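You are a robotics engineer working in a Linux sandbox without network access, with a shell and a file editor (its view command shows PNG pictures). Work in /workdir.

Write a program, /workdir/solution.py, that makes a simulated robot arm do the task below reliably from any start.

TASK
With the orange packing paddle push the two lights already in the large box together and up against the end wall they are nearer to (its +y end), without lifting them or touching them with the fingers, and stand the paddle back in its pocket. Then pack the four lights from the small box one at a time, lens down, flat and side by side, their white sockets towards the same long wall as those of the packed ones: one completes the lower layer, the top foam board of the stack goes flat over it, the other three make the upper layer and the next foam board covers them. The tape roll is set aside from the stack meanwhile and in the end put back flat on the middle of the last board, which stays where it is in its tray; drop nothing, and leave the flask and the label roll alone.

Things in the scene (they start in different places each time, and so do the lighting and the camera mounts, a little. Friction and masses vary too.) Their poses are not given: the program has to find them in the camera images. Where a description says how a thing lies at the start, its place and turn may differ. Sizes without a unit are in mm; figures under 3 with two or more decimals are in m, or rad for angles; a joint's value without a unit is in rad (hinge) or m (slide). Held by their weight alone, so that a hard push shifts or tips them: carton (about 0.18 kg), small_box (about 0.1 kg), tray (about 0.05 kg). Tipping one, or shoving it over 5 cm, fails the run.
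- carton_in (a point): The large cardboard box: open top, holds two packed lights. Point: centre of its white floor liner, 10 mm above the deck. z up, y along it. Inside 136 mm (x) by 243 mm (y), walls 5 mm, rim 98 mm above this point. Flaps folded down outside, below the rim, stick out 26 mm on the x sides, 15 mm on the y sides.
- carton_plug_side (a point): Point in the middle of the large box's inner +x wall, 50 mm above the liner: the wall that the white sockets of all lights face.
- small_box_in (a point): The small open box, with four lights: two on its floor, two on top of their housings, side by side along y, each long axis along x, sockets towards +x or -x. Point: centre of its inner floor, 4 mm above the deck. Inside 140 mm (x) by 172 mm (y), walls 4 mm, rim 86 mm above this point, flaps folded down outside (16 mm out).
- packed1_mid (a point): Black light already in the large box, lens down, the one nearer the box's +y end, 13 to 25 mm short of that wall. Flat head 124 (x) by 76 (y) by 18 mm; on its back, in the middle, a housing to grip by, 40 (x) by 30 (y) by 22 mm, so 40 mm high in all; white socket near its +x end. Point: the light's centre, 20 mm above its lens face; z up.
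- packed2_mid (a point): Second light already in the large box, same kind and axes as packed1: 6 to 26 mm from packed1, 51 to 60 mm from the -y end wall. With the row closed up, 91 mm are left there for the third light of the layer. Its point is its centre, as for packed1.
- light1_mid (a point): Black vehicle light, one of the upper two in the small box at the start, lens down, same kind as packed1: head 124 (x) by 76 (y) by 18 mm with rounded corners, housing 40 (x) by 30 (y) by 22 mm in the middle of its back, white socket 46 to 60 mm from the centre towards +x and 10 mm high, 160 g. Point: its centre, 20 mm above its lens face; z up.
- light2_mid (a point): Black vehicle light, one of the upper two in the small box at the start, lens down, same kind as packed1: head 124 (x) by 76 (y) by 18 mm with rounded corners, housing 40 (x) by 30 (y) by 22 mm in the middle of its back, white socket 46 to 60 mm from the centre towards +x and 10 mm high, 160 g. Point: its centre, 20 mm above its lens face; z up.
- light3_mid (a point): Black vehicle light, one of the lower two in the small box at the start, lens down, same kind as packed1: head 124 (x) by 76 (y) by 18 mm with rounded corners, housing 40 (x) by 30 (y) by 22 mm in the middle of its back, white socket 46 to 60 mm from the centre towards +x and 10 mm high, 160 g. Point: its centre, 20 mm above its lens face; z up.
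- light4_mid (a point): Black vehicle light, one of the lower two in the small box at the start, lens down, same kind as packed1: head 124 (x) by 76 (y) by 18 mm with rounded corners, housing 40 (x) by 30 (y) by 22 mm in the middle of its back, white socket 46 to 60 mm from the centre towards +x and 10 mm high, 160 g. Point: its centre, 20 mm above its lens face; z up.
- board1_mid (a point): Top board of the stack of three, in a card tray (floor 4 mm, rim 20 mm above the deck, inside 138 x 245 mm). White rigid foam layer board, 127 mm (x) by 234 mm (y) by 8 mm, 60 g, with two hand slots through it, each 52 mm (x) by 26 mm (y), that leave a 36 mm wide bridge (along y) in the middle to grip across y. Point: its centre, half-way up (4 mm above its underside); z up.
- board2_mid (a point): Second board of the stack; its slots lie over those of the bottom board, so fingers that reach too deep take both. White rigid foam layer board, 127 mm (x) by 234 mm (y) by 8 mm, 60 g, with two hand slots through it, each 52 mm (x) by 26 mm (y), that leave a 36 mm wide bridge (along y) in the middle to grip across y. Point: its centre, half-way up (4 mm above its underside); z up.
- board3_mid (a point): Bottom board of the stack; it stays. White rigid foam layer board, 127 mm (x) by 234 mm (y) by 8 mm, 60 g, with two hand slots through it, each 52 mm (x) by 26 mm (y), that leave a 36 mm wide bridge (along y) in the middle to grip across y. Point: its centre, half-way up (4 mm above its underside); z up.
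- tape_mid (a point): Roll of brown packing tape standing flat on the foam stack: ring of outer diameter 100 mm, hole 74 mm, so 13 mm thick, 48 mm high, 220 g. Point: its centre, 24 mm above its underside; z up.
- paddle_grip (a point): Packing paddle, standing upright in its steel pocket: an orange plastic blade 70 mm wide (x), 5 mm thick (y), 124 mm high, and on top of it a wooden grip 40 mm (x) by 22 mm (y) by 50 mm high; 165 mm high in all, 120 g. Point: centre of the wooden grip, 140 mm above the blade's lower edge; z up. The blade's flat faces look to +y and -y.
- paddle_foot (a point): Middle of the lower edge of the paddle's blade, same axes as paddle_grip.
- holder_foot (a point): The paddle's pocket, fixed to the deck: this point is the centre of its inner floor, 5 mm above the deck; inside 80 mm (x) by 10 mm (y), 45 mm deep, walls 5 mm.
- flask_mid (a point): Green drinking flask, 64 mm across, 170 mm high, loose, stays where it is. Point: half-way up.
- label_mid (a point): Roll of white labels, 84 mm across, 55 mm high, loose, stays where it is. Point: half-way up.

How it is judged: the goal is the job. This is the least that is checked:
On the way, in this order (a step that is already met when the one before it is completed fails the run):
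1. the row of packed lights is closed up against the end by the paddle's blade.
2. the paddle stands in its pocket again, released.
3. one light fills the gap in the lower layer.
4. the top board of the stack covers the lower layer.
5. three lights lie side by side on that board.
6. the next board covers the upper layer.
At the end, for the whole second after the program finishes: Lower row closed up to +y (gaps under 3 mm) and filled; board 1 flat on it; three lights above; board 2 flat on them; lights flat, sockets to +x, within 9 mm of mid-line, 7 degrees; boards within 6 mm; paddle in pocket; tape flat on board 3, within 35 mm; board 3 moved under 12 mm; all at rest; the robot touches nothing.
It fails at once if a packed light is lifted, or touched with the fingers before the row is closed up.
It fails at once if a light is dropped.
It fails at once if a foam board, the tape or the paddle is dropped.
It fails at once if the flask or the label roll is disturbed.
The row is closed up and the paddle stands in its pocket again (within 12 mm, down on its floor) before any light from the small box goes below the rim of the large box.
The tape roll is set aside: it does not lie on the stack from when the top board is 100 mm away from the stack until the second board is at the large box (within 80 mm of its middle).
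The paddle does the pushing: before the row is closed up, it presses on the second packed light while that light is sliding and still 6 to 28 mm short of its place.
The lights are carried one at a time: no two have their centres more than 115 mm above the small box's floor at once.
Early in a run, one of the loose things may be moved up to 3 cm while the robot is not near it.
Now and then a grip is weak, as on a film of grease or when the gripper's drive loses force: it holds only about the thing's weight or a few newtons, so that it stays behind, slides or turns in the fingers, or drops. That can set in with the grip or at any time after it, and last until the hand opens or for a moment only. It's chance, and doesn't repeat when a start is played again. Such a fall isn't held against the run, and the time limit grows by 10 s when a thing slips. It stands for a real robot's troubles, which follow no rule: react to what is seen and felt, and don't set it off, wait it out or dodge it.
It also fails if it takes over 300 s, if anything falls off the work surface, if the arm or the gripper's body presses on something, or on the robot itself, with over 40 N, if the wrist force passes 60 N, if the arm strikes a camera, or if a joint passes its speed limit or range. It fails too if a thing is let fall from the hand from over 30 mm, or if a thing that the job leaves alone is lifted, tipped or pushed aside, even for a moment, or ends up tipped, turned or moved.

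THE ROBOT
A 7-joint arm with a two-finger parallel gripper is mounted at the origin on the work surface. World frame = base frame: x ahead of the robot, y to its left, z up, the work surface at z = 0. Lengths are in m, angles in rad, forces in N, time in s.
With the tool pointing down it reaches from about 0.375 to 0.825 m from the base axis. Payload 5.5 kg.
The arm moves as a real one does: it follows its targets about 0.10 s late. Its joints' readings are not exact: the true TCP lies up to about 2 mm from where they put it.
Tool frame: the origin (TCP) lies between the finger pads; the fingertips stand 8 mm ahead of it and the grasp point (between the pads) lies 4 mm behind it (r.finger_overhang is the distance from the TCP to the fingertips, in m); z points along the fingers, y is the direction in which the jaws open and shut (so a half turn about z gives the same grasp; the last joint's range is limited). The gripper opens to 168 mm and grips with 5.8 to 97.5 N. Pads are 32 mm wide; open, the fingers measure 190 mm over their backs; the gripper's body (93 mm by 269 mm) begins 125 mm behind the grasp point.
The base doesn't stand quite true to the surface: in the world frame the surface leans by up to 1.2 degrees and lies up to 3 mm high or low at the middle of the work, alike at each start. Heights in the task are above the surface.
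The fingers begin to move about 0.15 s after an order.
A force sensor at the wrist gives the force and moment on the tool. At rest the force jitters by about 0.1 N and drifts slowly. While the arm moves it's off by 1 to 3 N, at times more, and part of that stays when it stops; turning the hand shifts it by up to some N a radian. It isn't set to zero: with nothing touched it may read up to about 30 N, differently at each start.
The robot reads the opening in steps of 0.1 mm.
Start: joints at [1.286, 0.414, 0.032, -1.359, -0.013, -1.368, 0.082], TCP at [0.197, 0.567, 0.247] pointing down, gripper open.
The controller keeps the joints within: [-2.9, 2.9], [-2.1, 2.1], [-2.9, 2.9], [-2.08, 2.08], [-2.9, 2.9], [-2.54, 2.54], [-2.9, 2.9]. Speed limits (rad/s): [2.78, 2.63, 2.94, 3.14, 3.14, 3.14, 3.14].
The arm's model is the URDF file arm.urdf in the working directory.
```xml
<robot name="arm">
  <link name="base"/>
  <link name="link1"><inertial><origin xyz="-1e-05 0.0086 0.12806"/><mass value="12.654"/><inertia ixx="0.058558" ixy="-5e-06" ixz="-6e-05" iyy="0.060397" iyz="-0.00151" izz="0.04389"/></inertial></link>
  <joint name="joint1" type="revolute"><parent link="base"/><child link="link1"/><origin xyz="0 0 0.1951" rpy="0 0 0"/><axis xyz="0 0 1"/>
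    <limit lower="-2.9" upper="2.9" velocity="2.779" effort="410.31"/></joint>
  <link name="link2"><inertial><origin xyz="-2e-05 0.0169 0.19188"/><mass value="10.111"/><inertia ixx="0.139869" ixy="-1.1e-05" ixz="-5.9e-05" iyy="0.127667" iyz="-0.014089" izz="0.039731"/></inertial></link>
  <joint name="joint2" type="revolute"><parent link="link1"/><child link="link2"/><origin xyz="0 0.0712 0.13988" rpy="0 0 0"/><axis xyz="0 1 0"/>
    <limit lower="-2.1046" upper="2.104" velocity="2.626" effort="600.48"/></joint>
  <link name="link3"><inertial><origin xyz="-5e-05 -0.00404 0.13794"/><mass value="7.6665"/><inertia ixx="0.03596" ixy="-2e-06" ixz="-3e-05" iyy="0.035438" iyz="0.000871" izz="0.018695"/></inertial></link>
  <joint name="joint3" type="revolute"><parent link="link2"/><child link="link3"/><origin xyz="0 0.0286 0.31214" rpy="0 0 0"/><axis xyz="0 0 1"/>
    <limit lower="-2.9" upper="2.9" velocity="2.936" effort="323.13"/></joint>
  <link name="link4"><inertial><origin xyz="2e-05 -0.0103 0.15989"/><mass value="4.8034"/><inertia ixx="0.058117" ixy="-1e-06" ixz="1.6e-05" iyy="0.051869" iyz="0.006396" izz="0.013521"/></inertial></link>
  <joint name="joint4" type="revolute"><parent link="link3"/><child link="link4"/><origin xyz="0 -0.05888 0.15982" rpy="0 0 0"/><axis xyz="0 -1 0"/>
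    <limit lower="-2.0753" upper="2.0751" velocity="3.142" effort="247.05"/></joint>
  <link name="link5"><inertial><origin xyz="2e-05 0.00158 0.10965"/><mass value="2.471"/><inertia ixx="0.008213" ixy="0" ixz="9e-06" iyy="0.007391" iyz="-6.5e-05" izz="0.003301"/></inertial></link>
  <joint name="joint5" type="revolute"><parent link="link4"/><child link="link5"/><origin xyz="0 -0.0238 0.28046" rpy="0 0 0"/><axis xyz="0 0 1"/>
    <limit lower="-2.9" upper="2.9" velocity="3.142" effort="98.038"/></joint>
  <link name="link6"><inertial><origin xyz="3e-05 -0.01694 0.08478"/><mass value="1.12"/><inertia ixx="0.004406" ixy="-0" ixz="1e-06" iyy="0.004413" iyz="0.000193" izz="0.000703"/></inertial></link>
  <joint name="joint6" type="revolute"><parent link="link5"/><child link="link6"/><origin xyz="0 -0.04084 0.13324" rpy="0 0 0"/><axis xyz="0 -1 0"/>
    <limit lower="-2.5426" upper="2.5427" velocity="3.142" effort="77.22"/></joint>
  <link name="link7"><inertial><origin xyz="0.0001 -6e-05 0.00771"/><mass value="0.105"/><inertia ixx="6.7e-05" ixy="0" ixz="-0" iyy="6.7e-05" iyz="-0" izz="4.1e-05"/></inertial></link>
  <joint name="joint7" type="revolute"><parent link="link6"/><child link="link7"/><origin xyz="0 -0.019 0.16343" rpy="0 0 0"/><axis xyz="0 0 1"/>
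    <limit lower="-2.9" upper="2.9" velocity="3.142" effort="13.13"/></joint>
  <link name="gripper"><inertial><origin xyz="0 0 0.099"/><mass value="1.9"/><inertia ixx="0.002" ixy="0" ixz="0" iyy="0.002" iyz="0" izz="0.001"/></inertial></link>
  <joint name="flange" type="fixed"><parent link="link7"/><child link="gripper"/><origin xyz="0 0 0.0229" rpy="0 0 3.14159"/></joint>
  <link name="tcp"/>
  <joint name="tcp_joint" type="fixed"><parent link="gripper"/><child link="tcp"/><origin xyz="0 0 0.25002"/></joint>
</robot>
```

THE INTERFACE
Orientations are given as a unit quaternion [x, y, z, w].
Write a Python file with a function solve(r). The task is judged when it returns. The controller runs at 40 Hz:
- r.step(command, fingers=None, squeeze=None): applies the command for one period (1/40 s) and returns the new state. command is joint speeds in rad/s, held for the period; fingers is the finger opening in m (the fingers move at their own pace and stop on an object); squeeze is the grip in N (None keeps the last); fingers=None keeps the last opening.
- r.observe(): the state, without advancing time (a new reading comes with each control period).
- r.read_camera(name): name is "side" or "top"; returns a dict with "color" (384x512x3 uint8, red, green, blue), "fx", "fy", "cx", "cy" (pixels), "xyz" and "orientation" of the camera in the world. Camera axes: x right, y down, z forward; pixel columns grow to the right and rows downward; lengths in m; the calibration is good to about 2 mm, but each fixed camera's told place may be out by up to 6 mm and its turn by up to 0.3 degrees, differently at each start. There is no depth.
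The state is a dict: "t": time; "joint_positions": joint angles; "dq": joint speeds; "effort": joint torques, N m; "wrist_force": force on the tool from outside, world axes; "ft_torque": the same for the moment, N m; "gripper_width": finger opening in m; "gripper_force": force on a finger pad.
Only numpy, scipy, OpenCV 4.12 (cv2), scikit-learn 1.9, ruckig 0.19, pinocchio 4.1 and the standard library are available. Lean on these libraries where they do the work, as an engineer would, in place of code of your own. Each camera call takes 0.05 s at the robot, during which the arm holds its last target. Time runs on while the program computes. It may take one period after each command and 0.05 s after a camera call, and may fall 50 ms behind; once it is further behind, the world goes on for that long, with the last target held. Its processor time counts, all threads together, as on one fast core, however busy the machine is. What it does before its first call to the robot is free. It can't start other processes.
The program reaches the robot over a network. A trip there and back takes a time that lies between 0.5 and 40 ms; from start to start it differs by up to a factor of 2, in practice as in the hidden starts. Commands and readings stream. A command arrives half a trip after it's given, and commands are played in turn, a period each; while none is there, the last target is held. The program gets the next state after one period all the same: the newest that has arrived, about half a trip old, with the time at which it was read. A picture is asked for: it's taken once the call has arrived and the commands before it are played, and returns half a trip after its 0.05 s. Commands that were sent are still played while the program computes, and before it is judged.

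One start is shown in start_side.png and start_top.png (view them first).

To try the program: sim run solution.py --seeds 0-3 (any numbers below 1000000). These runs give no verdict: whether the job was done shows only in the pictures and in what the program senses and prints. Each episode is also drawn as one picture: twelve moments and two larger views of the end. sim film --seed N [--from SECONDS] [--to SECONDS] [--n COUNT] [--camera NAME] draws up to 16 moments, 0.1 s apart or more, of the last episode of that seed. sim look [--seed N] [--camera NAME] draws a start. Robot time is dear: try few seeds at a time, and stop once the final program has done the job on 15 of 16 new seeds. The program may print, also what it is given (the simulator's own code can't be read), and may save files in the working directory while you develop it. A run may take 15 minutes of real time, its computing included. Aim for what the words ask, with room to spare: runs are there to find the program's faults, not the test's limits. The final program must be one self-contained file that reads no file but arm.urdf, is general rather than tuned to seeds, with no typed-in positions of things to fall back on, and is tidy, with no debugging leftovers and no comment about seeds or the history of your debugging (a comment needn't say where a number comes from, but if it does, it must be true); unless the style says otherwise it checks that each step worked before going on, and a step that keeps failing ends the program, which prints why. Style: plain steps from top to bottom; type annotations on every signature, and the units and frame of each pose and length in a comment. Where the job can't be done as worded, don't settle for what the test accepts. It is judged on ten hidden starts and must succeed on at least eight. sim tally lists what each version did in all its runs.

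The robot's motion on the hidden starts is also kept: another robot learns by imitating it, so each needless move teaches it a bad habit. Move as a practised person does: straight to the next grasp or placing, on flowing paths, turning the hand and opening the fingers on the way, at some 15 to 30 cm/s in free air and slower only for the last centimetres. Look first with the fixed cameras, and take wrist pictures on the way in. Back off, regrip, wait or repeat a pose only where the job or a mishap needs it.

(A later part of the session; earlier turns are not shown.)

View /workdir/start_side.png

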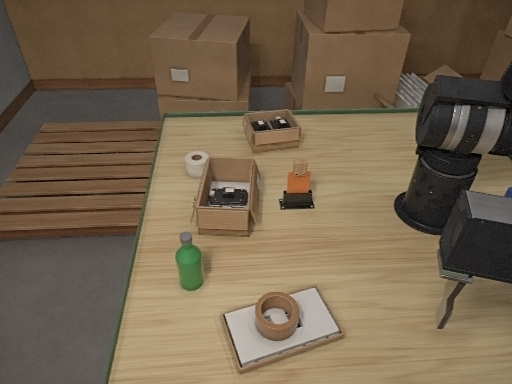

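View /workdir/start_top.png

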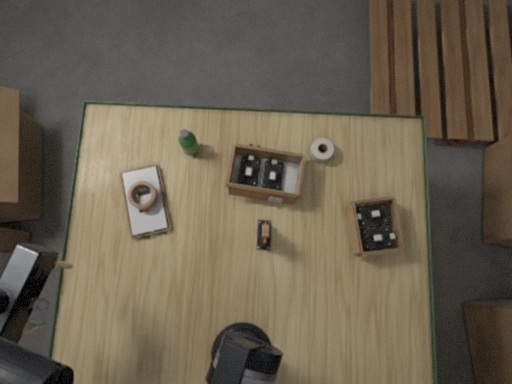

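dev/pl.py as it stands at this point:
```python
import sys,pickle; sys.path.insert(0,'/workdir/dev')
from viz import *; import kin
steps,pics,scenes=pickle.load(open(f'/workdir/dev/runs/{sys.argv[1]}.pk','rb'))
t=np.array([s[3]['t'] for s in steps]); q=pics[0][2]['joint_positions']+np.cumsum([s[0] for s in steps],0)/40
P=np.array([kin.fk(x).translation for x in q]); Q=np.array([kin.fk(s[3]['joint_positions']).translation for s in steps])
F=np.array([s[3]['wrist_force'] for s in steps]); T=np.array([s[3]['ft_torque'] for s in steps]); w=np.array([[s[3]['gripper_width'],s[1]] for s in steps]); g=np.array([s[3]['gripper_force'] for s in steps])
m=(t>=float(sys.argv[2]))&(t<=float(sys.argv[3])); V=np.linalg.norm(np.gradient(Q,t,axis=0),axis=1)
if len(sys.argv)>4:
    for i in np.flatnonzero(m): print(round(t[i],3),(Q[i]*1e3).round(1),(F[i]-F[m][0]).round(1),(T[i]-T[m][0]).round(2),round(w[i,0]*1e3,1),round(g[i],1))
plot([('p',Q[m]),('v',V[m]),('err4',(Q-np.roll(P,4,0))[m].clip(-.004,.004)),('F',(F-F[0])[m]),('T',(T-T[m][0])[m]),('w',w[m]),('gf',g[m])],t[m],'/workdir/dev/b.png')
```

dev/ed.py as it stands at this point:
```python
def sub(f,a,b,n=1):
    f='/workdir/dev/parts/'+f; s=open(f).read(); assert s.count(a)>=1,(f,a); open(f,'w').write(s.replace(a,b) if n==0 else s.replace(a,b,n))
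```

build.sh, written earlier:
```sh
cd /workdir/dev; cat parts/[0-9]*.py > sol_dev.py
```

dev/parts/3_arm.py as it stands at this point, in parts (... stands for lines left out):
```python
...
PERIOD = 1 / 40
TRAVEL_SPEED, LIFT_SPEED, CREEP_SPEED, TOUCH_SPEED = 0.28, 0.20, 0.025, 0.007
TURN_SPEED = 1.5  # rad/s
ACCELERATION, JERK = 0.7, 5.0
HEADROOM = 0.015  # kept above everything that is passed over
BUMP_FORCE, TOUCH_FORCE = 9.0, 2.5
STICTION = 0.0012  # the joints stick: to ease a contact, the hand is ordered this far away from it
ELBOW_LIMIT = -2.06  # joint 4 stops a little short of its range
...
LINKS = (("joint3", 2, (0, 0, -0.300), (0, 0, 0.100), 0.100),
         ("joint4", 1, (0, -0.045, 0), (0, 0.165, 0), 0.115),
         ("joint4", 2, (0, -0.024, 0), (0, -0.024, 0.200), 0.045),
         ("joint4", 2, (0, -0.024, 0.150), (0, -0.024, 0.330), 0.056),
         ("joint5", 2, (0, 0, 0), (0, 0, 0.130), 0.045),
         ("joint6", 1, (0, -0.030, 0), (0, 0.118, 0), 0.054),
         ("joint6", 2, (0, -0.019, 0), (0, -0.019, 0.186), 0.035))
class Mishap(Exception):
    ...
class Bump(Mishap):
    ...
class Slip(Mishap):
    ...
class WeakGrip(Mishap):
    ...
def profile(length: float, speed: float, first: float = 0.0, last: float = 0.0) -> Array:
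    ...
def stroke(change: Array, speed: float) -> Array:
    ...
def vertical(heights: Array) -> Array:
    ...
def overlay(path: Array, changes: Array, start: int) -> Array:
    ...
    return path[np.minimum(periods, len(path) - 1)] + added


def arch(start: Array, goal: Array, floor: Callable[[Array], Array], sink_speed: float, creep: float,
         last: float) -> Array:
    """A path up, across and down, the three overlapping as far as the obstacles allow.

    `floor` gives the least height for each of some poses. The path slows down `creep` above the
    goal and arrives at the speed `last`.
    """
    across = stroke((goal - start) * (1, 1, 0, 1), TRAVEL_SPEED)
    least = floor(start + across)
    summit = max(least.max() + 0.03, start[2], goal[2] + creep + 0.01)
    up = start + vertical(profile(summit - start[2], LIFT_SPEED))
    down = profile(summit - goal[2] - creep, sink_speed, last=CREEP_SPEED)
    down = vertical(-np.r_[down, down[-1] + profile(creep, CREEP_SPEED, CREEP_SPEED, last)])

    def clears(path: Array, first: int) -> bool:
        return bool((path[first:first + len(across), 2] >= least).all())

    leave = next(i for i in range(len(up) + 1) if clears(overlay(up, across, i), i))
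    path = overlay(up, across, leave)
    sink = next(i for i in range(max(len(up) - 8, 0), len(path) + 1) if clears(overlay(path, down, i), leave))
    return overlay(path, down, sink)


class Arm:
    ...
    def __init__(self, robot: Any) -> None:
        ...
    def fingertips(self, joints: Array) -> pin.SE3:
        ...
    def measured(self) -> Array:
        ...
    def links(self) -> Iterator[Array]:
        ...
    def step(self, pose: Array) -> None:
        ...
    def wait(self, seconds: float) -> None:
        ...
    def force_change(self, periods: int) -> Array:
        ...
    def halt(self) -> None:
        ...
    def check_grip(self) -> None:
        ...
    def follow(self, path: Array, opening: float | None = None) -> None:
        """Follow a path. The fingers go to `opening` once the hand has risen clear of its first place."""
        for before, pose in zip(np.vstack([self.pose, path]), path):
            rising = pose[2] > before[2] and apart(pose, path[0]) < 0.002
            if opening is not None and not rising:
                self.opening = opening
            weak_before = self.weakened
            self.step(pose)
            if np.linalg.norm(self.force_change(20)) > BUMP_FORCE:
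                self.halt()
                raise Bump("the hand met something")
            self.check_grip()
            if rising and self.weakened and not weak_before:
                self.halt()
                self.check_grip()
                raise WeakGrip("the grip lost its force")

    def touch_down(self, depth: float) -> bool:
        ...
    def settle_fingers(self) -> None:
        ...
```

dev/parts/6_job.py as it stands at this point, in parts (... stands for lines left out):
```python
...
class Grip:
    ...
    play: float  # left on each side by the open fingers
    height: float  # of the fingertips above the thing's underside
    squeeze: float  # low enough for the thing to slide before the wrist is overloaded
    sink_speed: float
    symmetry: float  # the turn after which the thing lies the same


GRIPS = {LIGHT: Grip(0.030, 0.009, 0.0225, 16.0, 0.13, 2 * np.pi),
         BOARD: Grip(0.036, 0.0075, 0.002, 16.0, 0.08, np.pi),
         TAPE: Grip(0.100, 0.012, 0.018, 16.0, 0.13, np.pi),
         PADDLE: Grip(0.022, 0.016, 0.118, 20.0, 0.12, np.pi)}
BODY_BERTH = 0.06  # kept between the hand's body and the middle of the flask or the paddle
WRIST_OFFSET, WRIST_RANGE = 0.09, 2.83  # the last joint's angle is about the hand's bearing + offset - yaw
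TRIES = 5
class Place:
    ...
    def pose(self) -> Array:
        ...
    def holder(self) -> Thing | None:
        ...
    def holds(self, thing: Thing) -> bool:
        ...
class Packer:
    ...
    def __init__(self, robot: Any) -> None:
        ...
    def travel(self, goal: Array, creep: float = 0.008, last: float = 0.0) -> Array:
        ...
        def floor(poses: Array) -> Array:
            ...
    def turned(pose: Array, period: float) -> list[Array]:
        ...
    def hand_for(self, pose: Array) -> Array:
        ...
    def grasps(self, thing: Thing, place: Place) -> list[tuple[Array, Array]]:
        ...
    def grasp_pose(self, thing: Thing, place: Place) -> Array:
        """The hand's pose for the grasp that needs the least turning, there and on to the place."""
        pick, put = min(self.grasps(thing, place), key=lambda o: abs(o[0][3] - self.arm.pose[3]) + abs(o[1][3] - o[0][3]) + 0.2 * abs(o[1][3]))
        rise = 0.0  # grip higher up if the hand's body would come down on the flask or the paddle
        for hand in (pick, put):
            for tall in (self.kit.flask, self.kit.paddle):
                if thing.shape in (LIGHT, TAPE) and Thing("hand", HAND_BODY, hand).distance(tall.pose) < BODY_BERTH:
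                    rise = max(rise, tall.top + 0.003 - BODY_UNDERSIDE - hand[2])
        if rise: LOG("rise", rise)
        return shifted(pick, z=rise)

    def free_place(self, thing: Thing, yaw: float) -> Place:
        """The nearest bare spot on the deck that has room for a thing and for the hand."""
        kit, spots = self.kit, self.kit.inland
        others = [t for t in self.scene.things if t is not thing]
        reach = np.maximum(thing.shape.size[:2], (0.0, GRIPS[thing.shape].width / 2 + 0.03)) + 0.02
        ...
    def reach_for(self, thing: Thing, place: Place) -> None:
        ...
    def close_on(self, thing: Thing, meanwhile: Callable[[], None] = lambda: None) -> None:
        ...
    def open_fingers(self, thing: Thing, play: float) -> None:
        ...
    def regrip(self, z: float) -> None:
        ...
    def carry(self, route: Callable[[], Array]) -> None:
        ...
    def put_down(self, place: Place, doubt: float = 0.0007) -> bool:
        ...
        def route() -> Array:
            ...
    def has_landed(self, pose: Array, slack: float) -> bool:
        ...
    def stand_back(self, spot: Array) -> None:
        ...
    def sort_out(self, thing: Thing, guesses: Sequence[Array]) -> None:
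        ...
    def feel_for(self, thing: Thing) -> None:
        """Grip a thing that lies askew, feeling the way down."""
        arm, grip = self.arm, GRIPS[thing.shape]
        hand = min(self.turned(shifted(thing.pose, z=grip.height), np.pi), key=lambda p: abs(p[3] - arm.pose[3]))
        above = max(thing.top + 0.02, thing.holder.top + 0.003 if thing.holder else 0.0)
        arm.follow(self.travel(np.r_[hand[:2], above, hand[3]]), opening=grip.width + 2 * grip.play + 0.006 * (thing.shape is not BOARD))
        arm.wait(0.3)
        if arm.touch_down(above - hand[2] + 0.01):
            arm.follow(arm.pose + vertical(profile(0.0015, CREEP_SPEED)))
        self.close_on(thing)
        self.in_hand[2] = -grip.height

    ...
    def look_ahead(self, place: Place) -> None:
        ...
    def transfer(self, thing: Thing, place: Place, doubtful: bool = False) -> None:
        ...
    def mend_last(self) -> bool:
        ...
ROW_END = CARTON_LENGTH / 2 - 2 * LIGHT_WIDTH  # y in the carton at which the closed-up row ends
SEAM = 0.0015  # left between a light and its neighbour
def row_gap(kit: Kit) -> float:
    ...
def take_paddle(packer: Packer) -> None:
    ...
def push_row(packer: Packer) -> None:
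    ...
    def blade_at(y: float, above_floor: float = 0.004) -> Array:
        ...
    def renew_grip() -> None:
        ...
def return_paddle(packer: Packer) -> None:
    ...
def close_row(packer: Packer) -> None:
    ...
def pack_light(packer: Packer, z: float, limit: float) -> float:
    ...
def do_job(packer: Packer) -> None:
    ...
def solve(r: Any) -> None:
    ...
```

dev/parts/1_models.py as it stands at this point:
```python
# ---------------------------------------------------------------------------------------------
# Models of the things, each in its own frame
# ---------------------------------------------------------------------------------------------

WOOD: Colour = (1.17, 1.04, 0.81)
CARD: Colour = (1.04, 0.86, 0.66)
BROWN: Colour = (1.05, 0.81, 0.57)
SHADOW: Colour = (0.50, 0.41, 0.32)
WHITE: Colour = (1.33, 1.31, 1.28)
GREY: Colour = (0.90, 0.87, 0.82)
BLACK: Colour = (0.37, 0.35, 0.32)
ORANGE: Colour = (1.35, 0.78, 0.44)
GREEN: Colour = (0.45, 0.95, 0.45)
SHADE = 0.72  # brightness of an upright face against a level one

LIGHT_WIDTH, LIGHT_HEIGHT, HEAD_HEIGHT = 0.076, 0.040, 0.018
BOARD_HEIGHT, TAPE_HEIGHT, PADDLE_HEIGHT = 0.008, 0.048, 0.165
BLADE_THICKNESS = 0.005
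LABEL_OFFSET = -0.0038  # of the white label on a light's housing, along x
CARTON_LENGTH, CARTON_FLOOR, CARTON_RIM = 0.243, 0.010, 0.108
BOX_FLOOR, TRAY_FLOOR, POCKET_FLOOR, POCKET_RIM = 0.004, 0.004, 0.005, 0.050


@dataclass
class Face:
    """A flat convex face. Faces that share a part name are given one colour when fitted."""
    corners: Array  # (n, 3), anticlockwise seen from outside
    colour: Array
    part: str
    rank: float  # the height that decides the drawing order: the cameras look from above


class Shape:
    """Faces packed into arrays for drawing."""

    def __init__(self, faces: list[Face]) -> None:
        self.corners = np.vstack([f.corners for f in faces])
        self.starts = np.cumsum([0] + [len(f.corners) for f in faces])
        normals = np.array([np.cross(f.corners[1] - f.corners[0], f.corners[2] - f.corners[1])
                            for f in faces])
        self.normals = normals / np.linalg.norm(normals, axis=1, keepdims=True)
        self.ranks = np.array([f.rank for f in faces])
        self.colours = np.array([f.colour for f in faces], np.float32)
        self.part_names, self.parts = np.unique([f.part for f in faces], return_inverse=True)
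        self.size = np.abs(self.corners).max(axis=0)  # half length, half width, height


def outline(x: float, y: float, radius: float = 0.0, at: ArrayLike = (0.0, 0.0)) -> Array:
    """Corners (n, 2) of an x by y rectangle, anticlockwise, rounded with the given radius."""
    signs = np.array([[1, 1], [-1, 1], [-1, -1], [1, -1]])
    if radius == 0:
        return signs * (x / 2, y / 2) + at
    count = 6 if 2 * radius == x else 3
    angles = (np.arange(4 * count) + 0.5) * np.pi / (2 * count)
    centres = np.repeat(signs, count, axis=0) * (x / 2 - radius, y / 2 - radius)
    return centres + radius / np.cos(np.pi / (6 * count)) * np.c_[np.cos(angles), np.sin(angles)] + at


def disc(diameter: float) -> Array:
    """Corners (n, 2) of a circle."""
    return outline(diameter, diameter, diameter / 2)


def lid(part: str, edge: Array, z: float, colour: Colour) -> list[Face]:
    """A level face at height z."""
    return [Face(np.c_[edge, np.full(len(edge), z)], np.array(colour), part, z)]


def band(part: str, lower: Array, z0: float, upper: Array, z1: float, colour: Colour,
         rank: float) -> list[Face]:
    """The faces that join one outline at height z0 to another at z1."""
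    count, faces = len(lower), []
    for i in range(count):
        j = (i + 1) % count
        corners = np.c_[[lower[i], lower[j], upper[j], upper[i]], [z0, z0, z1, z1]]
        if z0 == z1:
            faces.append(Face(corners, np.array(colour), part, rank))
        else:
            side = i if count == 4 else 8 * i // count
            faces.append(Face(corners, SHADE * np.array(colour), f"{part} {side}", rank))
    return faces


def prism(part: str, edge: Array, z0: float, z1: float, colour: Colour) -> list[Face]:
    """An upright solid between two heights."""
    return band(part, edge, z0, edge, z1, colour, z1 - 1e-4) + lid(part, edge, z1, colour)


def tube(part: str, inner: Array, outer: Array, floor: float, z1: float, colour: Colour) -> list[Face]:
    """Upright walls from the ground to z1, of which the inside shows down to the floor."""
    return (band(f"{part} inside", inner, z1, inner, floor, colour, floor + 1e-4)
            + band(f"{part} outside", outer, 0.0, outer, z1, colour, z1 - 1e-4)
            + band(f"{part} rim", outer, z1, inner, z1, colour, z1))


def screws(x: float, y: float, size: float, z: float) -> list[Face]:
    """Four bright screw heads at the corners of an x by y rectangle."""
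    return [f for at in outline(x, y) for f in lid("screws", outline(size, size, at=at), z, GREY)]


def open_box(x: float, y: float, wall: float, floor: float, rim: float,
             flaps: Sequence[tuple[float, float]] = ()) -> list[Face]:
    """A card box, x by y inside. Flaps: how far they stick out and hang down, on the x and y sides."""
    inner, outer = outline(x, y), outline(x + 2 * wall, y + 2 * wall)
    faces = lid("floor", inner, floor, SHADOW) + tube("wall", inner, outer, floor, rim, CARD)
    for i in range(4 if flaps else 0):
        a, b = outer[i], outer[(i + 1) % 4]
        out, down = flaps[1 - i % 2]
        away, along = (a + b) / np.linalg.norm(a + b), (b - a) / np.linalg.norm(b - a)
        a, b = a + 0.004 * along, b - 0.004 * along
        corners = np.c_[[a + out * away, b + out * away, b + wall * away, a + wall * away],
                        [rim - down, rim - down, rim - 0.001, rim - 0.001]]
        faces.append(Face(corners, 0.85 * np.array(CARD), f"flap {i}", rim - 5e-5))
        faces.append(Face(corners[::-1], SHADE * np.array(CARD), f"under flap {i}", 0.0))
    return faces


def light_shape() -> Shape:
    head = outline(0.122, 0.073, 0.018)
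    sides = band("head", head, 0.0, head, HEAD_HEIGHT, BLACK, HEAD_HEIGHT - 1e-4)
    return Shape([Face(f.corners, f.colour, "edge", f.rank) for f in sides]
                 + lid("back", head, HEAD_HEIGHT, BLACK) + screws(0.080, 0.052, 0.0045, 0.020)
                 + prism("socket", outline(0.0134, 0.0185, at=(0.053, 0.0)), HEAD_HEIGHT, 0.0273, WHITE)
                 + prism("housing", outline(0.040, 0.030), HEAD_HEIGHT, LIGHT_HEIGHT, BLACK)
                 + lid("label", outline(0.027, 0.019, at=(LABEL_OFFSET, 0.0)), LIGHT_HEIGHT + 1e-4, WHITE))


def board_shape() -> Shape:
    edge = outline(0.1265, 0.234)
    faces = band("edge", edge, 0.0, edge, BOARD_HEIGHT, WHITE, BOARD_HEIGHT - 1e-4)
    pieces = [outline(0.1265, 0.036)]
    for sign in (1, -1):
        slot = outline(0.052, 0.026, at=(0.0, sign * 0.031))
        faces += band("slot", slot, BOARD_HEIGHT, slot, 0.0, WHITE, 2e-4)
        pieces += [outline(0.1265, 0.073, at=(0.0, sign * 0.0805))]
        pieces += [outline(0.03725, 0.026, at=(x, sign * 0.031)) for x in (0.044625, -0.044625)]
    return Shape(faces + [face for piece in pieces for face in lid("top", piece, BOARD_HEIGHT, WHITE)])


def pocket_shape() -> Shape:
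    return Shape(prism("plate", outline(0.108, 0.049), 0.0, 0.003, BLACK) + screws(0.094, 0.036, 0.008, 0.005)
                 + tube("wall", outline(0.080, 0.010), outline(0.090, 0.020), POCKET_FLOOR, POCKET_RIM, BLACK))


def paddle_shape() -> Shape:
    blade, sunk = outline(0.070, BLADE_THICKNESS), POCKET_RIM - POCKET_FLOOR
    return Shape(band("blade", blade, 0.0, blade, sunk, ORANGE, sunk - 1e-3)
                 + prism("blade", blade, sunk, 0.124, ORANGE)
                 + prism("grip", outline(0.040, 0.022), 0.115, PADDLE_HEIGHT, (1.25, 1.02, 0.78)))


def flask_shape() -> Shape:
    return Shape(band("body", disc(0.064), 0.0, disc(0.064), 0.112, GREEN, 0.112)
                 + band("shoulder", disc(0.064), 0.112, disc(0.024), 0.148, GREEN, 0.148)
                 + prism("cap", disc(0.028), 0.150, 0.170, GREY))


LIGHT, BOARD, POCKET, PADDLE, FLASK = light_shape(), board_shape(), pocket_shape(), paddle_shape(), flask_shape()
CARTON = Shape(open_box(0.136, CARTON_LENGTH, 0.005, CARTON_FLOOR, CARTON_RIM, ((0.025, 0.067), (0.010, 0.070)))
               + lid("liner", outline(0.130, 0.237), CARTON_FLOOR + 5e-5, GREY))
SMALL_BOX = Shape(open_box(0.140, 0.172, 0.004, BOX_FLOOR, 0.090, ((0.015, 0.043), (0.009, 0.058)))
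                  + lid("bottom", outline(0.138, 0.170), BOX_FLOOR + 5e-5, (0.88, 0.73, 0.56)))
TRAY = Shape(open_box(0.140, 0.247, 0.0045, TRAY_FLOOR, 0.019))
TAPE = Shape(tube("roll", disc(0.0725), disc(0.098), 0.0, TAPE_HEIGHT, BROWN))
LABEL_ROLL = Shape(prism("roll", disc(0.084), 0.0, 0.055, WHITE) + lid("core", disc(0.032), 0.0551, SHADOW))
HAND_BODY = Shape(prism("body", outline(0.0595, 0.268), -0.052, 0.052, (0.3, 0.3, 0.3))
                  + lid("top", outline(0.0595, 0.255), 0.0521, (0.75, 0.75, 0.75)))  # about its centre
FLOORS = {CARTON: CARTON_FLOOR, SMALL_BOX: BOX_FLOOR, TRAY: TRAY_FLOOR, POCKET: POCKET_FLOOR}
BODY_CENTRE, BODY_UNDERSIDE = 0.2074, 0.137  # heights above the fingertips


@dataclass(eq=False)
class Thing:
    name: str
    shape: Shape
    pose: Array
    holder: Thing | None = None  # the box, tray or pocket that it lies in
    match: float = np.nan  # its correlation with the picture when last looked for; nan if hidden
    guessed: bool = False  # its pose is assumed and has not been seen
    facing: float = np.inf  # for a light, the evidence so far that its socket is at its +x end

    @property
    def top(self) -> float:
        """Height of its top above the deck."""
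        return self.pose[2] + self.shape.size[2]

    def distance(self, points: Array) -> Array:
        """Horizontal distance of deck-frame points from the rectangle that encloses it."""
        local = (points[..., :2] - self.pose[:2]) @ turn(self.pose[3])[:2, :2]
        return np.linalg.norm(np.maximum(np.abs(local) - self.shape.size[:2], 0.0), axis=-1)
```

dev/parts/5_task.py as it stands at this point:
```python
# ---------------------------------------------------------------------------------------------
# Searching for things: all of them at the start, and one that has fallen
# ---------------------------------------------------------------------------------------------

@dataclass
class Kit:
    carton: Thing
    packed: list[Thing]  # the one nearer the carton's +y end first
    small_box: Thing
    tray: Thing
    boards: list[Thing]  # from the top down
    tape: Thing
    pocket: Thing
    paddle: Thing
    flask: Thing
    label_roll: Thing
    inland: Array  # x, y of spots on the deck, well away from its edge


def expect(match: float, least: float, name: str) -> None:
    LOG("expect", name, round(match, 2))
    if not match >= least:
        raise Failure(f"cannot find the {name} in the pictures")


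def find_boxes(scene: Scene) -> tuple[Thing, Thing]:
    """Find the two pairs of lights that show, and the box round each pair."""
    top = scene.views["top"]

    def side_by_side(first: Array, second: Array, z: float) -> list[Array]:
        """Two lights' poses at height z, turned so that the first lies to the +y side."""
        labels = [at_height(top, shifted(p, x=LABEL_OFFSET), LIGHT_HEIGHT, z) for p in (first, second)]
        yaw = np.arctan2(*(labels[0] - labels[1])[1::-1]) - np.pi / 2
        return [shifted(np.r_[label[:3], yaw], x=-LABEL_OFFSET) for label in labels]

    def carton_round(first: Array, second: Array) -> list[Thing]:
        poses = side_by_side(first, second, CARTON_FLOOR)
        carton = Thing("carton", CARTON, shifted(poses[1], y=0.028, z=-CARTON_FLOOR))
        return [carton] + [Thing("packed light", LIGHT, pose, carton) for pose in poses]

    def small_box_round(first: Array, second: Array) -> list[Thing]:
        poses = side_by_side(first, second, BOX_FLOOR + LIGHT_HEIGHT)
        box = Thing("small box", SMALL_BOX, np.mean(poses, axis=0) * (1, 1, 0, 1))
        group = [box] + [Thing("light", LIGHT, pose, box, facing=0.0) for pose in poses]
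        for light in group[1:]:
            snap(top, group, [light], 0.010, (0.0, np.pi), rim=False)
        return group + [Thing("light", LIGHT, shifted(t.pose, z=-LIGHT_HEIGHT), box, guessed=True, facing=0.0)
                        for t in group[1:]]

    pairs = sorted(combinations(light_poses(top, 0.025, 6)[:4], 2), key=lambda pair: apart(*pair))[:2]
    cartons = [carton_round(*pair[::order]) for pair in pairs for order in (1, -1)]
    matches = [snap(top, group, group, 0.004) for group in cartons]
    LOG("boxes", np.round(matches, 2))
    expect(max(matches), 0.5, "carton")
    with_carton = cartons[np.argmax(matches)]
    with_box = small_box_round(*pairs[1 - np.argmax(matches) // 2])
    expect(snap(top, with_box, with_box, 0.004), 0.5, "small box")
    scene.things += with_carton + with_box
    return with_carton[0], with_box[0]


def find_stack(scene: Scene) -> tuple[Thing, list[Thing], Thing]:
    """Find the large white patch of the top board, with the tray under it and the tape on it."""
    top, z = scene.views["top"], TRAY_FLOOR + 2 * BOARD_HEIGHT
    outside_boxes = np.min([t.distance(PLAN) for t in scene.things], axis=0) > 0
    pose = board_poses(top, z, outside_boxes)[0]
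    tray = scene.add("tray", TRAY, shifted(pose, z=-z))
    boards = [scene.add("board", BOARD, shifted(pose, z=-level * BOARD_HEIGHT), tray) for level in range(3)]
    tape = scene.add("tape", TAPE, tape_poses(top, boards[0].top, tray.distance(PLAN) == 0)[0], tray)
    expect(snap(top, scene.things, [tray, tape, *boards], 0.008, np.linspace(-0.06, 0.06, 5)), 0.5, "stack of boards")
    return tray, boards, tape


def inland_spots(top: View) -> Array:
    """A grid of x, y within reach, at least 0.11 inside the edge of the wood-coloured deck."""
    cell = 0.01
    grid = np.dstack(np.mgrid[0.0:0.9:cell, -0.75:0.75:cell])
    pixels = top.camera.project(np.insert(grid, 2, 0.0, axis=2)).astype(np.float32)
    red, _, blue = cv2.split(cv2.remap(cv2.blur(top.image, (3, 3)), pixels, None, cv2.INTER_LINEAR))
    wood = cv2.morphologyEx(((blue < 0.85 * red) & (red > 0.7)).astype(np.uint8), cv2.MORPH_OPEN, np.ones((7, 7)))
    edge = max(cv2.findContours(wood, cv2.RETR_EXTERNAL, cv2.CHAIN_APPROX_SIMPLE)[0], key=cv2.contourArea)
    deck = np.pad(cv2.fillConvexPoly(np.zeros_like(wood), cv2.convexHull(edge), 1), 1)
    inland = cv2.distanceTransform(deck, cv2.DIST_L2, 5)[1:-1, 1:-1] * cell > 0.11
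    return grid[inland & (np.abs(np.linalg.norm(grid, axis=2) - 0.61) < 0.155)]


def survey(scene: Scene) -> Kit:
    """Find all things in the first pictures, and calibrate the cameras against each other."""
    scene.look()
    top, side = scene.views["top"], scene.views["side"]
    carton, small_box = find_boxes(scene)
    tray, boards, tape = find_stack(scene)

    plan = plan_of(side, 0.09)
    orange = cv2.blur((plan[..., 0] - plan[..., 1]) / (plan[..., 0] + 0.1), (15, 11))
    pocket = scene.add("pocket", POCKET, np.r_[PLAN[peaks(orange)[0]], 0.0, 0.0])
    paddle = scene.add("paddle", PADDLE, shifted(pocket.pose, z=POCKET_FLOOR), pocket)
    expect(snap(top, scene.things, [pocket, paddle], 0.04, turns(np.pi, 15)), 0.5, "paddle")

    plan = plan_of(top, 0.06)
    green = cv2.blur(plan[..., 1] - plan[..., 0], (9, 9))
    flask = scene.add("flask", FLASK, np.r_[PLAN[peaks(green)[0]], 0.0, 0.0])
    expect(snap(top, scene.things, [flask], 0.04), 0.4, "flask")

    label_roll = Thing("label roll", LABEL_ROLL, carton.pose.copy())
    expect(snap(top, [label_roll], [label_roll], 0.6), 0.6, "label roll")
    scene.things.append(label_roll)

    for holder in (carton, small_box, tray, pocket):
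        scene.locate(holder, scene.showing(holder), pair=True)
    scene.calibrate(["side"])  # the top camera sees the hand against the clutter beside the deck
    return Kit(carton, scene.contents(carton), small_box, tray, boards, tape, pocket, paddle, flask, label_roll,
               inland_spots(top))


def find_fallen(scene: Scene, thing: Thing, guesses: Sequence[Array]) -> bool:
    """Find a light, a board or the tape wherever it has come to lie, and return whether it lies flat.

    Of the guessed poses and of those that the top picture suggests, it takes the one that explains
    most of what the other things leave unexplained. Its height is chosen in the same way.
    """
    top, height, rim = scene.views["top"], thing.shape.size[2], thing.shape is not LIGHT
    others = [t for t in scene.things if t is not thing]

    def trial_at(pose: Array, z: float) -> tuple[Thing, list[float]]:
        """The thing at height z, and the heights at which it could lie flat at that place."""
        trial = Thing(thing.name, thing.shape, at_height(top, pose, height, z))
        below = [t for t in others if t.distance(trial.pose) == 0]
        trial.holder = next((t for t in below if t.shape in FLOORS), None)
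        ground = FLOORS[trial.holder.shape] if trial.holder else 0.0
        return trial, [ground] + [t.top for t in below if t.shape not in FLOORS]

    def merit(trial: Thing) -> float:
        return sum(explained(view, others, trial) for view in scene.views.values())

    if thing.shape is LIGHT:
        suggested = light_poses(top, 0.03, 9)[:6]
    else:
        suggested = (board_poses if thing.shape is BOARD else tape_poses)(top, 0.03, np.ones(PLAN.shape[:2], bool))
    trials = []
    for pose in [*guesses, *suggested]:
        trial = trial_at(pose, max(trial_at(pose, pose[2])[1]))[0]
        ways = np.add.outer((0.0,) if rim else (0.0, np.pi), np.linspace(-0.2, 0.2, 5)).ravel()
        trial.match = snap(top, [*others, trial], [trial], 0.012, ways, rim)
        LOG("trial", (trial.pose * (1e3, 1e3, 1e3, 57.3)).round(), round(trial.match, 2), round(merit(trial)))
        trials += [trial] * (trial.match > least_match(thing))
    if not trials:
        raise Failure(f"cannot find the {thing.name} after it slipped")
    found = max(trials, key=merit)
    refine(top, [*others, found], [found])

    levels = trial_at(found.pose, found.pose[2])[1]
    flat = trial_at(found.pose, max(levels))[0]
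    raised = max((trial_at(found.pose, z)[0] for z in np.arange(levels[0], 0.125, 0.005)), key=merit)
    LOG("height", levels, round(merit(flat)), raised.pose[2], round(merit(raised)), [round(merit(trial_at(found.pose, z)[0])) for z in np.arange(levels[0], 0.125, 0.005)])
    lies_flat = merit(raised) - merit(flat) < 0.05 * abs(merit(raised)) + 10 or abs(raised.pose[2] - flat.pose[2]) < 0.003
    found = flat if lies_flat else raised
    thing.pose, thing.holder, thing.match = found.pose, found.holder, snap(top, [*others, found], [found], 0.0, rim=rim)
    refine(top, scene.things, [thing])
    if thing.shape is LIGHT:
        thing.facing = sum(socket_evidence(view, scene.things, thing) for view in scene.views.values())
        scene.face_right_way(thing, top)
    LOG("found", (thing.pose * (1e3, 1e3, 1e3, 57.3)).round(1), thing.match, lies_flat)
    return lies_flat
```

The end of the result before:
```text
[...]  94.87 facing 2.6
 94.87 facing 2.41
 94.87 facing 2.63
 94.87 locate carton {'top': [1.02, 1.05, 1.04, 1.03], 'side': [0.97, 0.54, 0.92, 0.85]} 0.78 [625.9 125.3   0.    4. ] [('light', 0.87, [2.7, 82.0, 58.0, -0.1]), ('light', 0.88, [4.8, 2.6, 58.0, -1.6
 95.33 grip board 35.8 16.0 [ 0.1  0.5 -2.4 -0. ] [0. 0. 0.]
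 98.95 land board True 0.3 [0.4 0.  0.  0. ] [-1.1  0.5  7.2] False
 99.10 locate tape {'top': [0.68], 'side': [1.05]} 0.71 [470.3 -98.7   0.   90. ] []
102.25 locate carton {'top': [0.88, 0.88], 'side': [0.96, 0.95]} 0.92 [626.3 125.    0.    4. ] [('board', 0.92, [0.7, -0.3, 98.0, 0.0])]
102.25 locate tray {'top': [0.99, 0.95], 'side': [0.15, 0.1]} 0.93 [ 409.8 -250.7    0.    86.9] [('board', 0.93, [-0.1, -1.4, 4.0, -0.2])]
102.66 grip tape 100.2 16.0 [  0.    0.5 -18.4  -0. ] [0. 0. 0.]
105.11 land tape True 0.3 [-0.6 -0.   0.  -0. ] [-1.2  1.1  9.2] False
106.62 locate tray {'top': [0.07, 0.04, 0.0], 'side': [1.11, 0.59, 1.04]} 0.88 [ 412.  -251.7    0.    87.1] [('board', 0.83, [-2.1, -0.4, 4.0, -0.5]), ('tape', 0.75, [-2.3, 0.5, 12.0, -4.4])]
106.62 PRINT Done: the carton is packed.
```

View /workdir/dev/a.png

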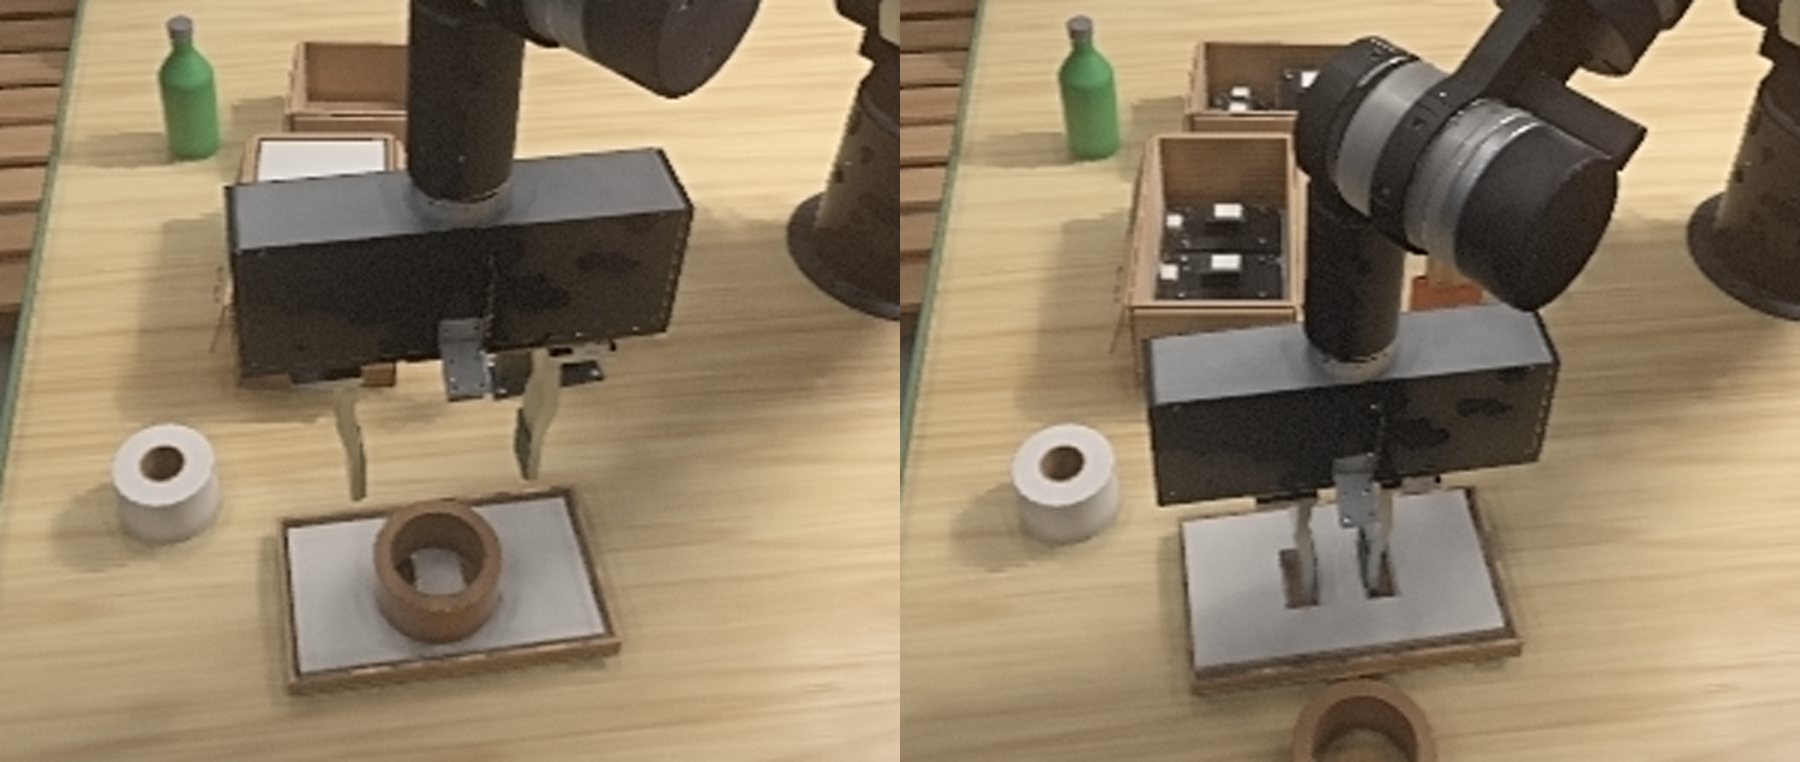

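```bash
cd /workdir; export OMP_NUM_THREADS=1; python3 dev/pl.py 29513 30.1 31.6 p | awk 'NR<12 || NR%2==0'; python3 dev/pl.py 29513 36.7 37.3 p;  python3 dev/pl.py 29513 43.9 45 p | awk 'NR%2==0'
```

```text
30.108 [632.7  55.   42.1] [0. 0. 0.] [0. 0. 0.] 30.0 15.9
30.133 [632.7  55.   41.8] [ 0.5 -0.1 -0.2] [-0.01  0.01 -0.  ] 30.0 15.9
30.158 [632.7  55.   41.6] [ 0.2 -0.1  0.1] [-0.  0.  0.] 30.0 15.9
30.183 [632.8  55.   41.5] [0.1 0.  0.2] [-0.01 -0.01  0.  ] 30.0 15.9
30.208 [632.8  55.   41.3] [-1.7  0.4  7.5] [ 0.14  0.46 -0.01] 30.0 15.9
30.233 [632.8  55.   41.3] [-2.2  0.4 11.3] [ 0.18  0.61 -0.  ] 30.0 15.9
30.258 [632.8  55.   41.3] [-1.9  0.4 10.2] [ 0.17  0.58 -0.  ] 30.0 15.9
30.283 [632.8  55.   41.3] [-2.2  0.7  9.9] [0.2  0.59 0.  ] 30.0 15.9
30.308 [632.8  55.1  41.4] [-1.9  0.7 10.4] [ 0.21  0.59 -0.  ] 30.0 15.9
30.333 [632.8  55.   41.4] [-1.9  0.6 10.3] [0.2  0.59 0.  ] 30.0 15.9
30.358 [632.8  55.   41.3] [-2.   0.5 10.2] [0.2  0.59 0.  ] 30.0 15.9
30.383 [632.8  55.   41.3] [-2.   0.6 10.4] [0.2  0.59 0.01] 30.0 15.9
30.608 [632.8  55.   41.3] [ 0.3 -0.2  1.8] [-0.   -0.01 -0.  ] 42.7 0.0
30.658 [632.8  55.   41.3] [ 0.2 -0.2  1.8] [-0.01 -0.01  0.  ] 42.9 0.0
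30.708 [632.8  55.   41.3] [0.5 0.  1.9] [ 0.   -0.04 -0.  ] 43.0 0.0
30.758 [632.1  54.9  41.5] [ 1.  -0.3  0.8] [ 0.01 -0.07 -0.  ] 43.0 0.0
30.808 [630.9  54.7  42.5] [-0.6 -0.1 -0.5] [-0.01  0.01  0.  ] 43.0 0.0
30.858 [630.1  54.4  45.3] [-0.6  0.5 -0.7] [-0.01  0.02  0.  ] 43.0 0.0
30.908 [630.2  54.3  50.3] [-0.2  0.2 -0.4] [-0.01 -0.    0.  ] 43.0 0.0
30.958 [630.7  54.3  57.3] [-0.5  0.6  0.5] [-0.01 -0.03  0.  ] 43.0 0.0
31.008 [631.6  54.2  66.3] [-0.8 -0.2  0. ] [-0.   -0.03  0.01] 43.0 0.0
31.058 [632.6  54.1  76.3] [0.8 0.5 0.8] [ 0.   -0.04  0.  ] 43.0 0.0
31.108 [633.3  54.   86.8] [-0.4 -0.5  2.9] [ 0.   -0.03  0.  ] 43.0 0.0
31.158 [633.8  53.8  97.4] [0.6 0.5 1.3] [ 0.01 -0.03  0.  ] 43.0 0.0
31.208 [634.2  53.7 107.8] [0.2 0.6 2.1] [ 0.   -0.02  0.  ] 43.0 0.0
31.258 [634.4  53.6 118. ] [ 0.5 -0.1  1.8] [-0.02 -0.02  0.01] 43.0 0.0
31.308 [634.5  53.6 127.9] [ 0.6 -1.6  1.6] [-0.   -0.01  0.01] 43.0 0.0
31.358 [634.8  53.6 137.3] [ 1.2 -1.4  2.3] [ 0.   -0.02  0.  ] 43.0 0.0
31.408 [634.9  53.6 145.7] [ 0.7 -1.5  1.4] [ 0.01 -0.05  0.01] 43.0 0.0
31.458 [634.4  53.2 152.6] [1.3 0.  2.7] [ 0.11 -0.09 -0.01] 43.0 0.0
31.508 [633.   51.5 157.5] [0.1 1.9 0.1] [ 0.11  0.19 -0.01] 43.0 0.0
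31.558 [631.9  48.1 161.5] [3.1 0.9 3.7] [ 0.14 -0.07 -0.01] 47.7 0.0
36.708 [470.5 -99.6  29.1] [0. 0. 0.] [0. 0. 0.] 100.2 16.0
36.733 [470.5 -99.6  28.9] [0.3 0.  0.5] [-0.    0.    0.01] 100.2 16.0
36.758 [470.5 -99.6  28.7] [0.3 0.  0.5] [ 0. -0.  0.] 100.2 16.0
36.783 [470.6 -99.6  28.5] [0.1 0.2 1. ] [0.05 0.02 0.  ] 100.2 16.0
36.808 [470.6 -99.6  28.4] [-1.6  1.6 10.9] [ 0.34  0.43 -0.01] 100.2 16.0
36.833 [470.6 -99.6  28.4] [-2.   1.9 12.6] [ 0.47  0.55 -0.  ] 100.2 16.0
36.858 [470.6 -99.6  28.4] [-2.1  1.8 12.1] [ 0.45  0.54 -0.01] 100.2 16.0
36.883 [470.6 -99.6  28.4] [-1.8  1.9 12.2] [ 0.45  0.54 -0.01] 100.2 16.0
36.908 [470.6 -99.6  28.4] [-2.   1.8 12.2] [ 0.45  0.54 -0.01] 100.2 16.0
36.933 [470.6 -99.6  28.4] [-2.   1.5 12.3] [ 0.45  0.54 -0.  ] 100.2 16.0
36.958 [470.6 -99.6  28.4] [-1.9  1.7 12.4] [ 0.45  0.54 -0.  ] 100.2 16.0
36.983 [470.6 -99.6  28.4] [-1.9  1.8 12.3] [ 0.45  0.54 -0.01] 100.2 16.0
37.108 [470.6 -99.6  28.4] [0.1 0.  2.4] [-0.01 -0.03  0.  ] 111.4 0.0
37.133 [470.6 -99.6  28.4] [0.  0.1 2.1] [ 0.01 -0.    0.  ] 112.0 0.0
37.158 [470.6 -99.6  28.4] [-0.1  0.2  2.5] [ 0.01 -0.02  0.01] 112.4 0.0
37.183 [470.5 -99.6  28.4] [0.2 0.3 2.4] [ 0.   -0.01  0.01] 112.7 0.0
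37.208 [470.5 -99.6  28.4] [0.1 0.  2.2] [-0.   -0.02 -0.  ] 112.8 0.0
37.233 [470.6 -99.6  28.4] [-0.4 -0.1  2.1] [ 0.01 -0.01  0.  ] 112.8 0.0
37.258 [470.6 -99.6  28.4] [0.2 0.1 2.4] [ 0.   -0.04  0.  ] 113.0 0.0
37.283 [470.5 -99.6  28.6] [0.5 0.1 1.5] [-0.   -0.08  0.  ] 113.0 0.0
43.933 [626.8 124.7  61.5] [-0.1 -0.5 -0.3] [-0.    0.01  0.01] 35.8 16.0
43.983 [626.8 124.7  61. ] [-0.  -0.1 -0.1] [0. 0. 0.] 35.8 16.0
44.033 [626.9 124.7  60.8] [0.4 0.2 0.4] [-0.02  0.01  0.  ] 35.8 16.0
44.083 [627.  124.7  60.6] [-0.1  0.2  3.3] [-0.11  0.2  -0.03] 35.8 16.0
44.133 [627.1 124.7  60.6] [-0.9  0.3  5.8] [-0.02  0.37 -0.03] 35.8 16.0
44.183 [627.1 124.7  60.6] [-0.7  0.4  5.9] [-0.02  0.37 -0.03] 35.8 16.0
44.233 [627.  124.7  60.5] [-0.5  0.4  5.9] [-0.02  0.37 -0.04] 35.8 16.0
44.55 [627.  124.7  60.5] [0.8 0.  0.5] [ 0.01 -0.02 -0.01] 48.9 0.0
44.6 [626.7 124.6  60.5] [0.8 0.  0.3] [-0.01 -0.01  0.  ] 49.0 0.0
44.65 [626.4 124.5  60.5] [0.9 0.1 0.6] [ 0.   -0.02  0.  ] 49.0 0.0
44.7 [625.9 124.4  60.6] [ 1.2 -0.1  0.8] [ 0.02 -0.04  0.  ] 49.0 0.0
44.75 [625.2 124.2  61.3] [0.6 0.1 0.5] [-0.    0.01 -0.01] 49.0 0.0
44.8 [624.7 124.   63.5] [ 0.5 -0.4 -0.7] [ 0.    0.01 -0.  ] 49.0 0.0
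44.85 [624.7 123.9  67.5] [-1.4 -0.2 -1. ] [-0.   -0.    0.01] 49.0 0.0
44.9 [625.1 123.8  73.5] [-1.2  0.9 -0.9] [ 0.   -0.01  0.01] 49.0 0.0
44.95 [625.7 123.8  81.5] [-0.7 -0.9 -1.5] [-0.   -0.01  0.01] 49.0 0.0
45.0 [626.5 123.9  91. ] [ 0.2 -0.3 -0.1] [ 0.   -0.02  0.  ] 49.0 0.0
```

```bash
cd /workdir/dev; export OMP_NUM_THREADS=1; python3 - <<'E'
from ed import sub
r='3_arm.py'
sub(r,'''    `floor` gives the least height for each of some poses. The path slows down `creep` above the
    goal and arrives at the speed `last`.
    """
    across = stroke((goal - start) * (1, 1, 0, 1), TRAVEL_SPEED)
    least = floor(start + across)
''','''    `floor` gives the least height for each of some poses. The path bends round a tall thing if that
    lets it stay lower. It slows down `creep` above the goal and arrives at the speed `last`.
    """
    change = (goal - start) * (1, 1, 0, 1)
    straight = stroke(change, TRAVEL_SPEED)
    progress = straight @ change / max(change @ change, 1e-12)
    bow = np.outer(np.sin(np.pi * progress), (-change[1], change[0], 0.0, 0.0))
    bend = min(np.linspace(-0.15, 0.15, 7), key=lambda b: floor(start + straight + b * bow).max() + 0.2 * abs(b))
    across = straight + bend * bow
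    least = floor(start + across)
''')
sub(r,'''            self.step(pose)
            if np.linalg''','''            self.step(pose)
            if rising and pose[2] < path[0, 2] + 0.012:
                del self.forces[:-1]  # a load that comes off is no bump
            if np.linalg''')
j='6_job.py'
sub(j,'Grip(0.030, 0.009, 0.0225','Grip(0.030, 0.007, 0.0225')
sub(j,'''        if rise: LOG("rise", rise)
        return shifted(pick, z=rise)
''','''        if rise: LOG("rise", rise)
        if thing.shape is LIGHT and thing.holder:  # the fingers flare above the pads: keep them off the rim
            y, grip = relative(pick, thing.holder.pose)[1], GRIPS[LIGHT]
            finger = np.interp(thing.holder.top - pick[2], (0.040, 0.075), (0.011, 0.021))
            excess = abs(y) + grip.width / 2 + grip.play + finger - LENGTHS[thing.holder.shape] / 2
            pick[:3] -= turn(thing.holder.pose[3])[:, 1] * np.sign(y) * np.clip(excess, 0.0, 0.004)
        return shifted(pick, z=rise)
''')
sub('1_models.py','''BODY_CENTRE, BODY_U''','''LENGTHS = {CARTON: CARTON_LENGTH, SMALL_BOX: 0.172, TRAY: 0.245, POCKET: np.inf}  # inside, along y
BODY_CENTRE, BODY_U''')
sub(j,'''        above = max(thing.top + 0.02, thing.holder.top + 0.003 if thing.holder else 0.0)
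        arm.follow(self.travel(np.r_[hand[:2], above, hand[3]]), opening=grip.width + 2 * grip.play + 0.006 * (thing.shape is not BOARD))
        arm.wait(0.3)
        if arm.touch_down(above - hand[2] + 0.01):
''','''        above = thing.top + 0.015
        creep = max(thing.holder.top - above if thing.holder else 0.0, 0.01)
        opening = grip.width + 2 * grip.play + (0.0 if thing.shape is BOARD else 0.008)
        arm.follow(self.travel(np.r_[hand[:2], above, hand[3]], creep, TOUCH_SPEED), opening)
        if arm.touch_down(above - hand[2] + 0.01):
''')
t='5_task.py'
sub(t,'''    found = flat if lies_flat else raised
''','''    found = flat if lies_flat else raised
    if merit(found) < 15:
        raise Failure(f"cannot find the {thing.name} after it slipped; it may lie on its side or its back")
''')
E
sh build.sh; echo "{'light':0,'board':1,'tape':1,'when':(.1,.62)}" > inject.txt; cd ..; sim run dev/wrap.py --seeds 10-12
```

```text
seed 10: ran (101.11 s, 5.99 s of it while the program computed)
  peaks (forces smoothed over 0.04 s; joint_speed as a share of its limit): {'wrist_N': 12.74, 'joint_speed': 0.61}
  printed:
    28.7 tape: it slipped out of the fingers
    44.1 board: it slipped out of the fingers
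    77.1 board: it slipped out of the fingers
    95.1 tape: it slipped out of the fingers
    99.6 Done: the carton is packed.
    key 30011 t 99.5583
seed 11: ran (50.64 s, 3.27 s of it while the program computed)
  peaks (forces smoothed over 0.04 s; joint_speed as a share of its limit): {'wrist_N': 29.83, 'joint_speed': 0.27}
  printed:
    14.4 paddle: the hand met something
    31.1 tape: it slipped out of the fingers
    46.1 board: it slipped out of the fingers
    48.6 Stopped: cannot find the board after it slipped; it may lie on its side or its back
    key 27027 t 48.6167
seed 12: ran (159.72 s, 8.53 s of it while the program computed)
  peaks (forces smoothed over 0.04 s; joint_speed as a share of its limit): {'wrist_N': 25.34, 'joint_speed': 0.52}
  printed:
    27.7 tape: it slipped out of the fingers
    41.0 board: it slipped out of the fingers
    43.6 board: it does not lie flat
    99.5 board: it slipped out of the fingers
    102.0 board: it does not lie flat
    117.8 board: it does not lie flat
    147.9 tape: it slipped out of the fingers
    158.1 Done: the carton is packed.
    key 28274 t 158.1417
seed 10 drawn, picture: /workdir/pics/film_49_10.png
seed 11 drawn, picture: /workdir/pics/film_49_11.png
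seed 12 drawn, picture: /workdir/pics/film_49_12.png
3 run
```

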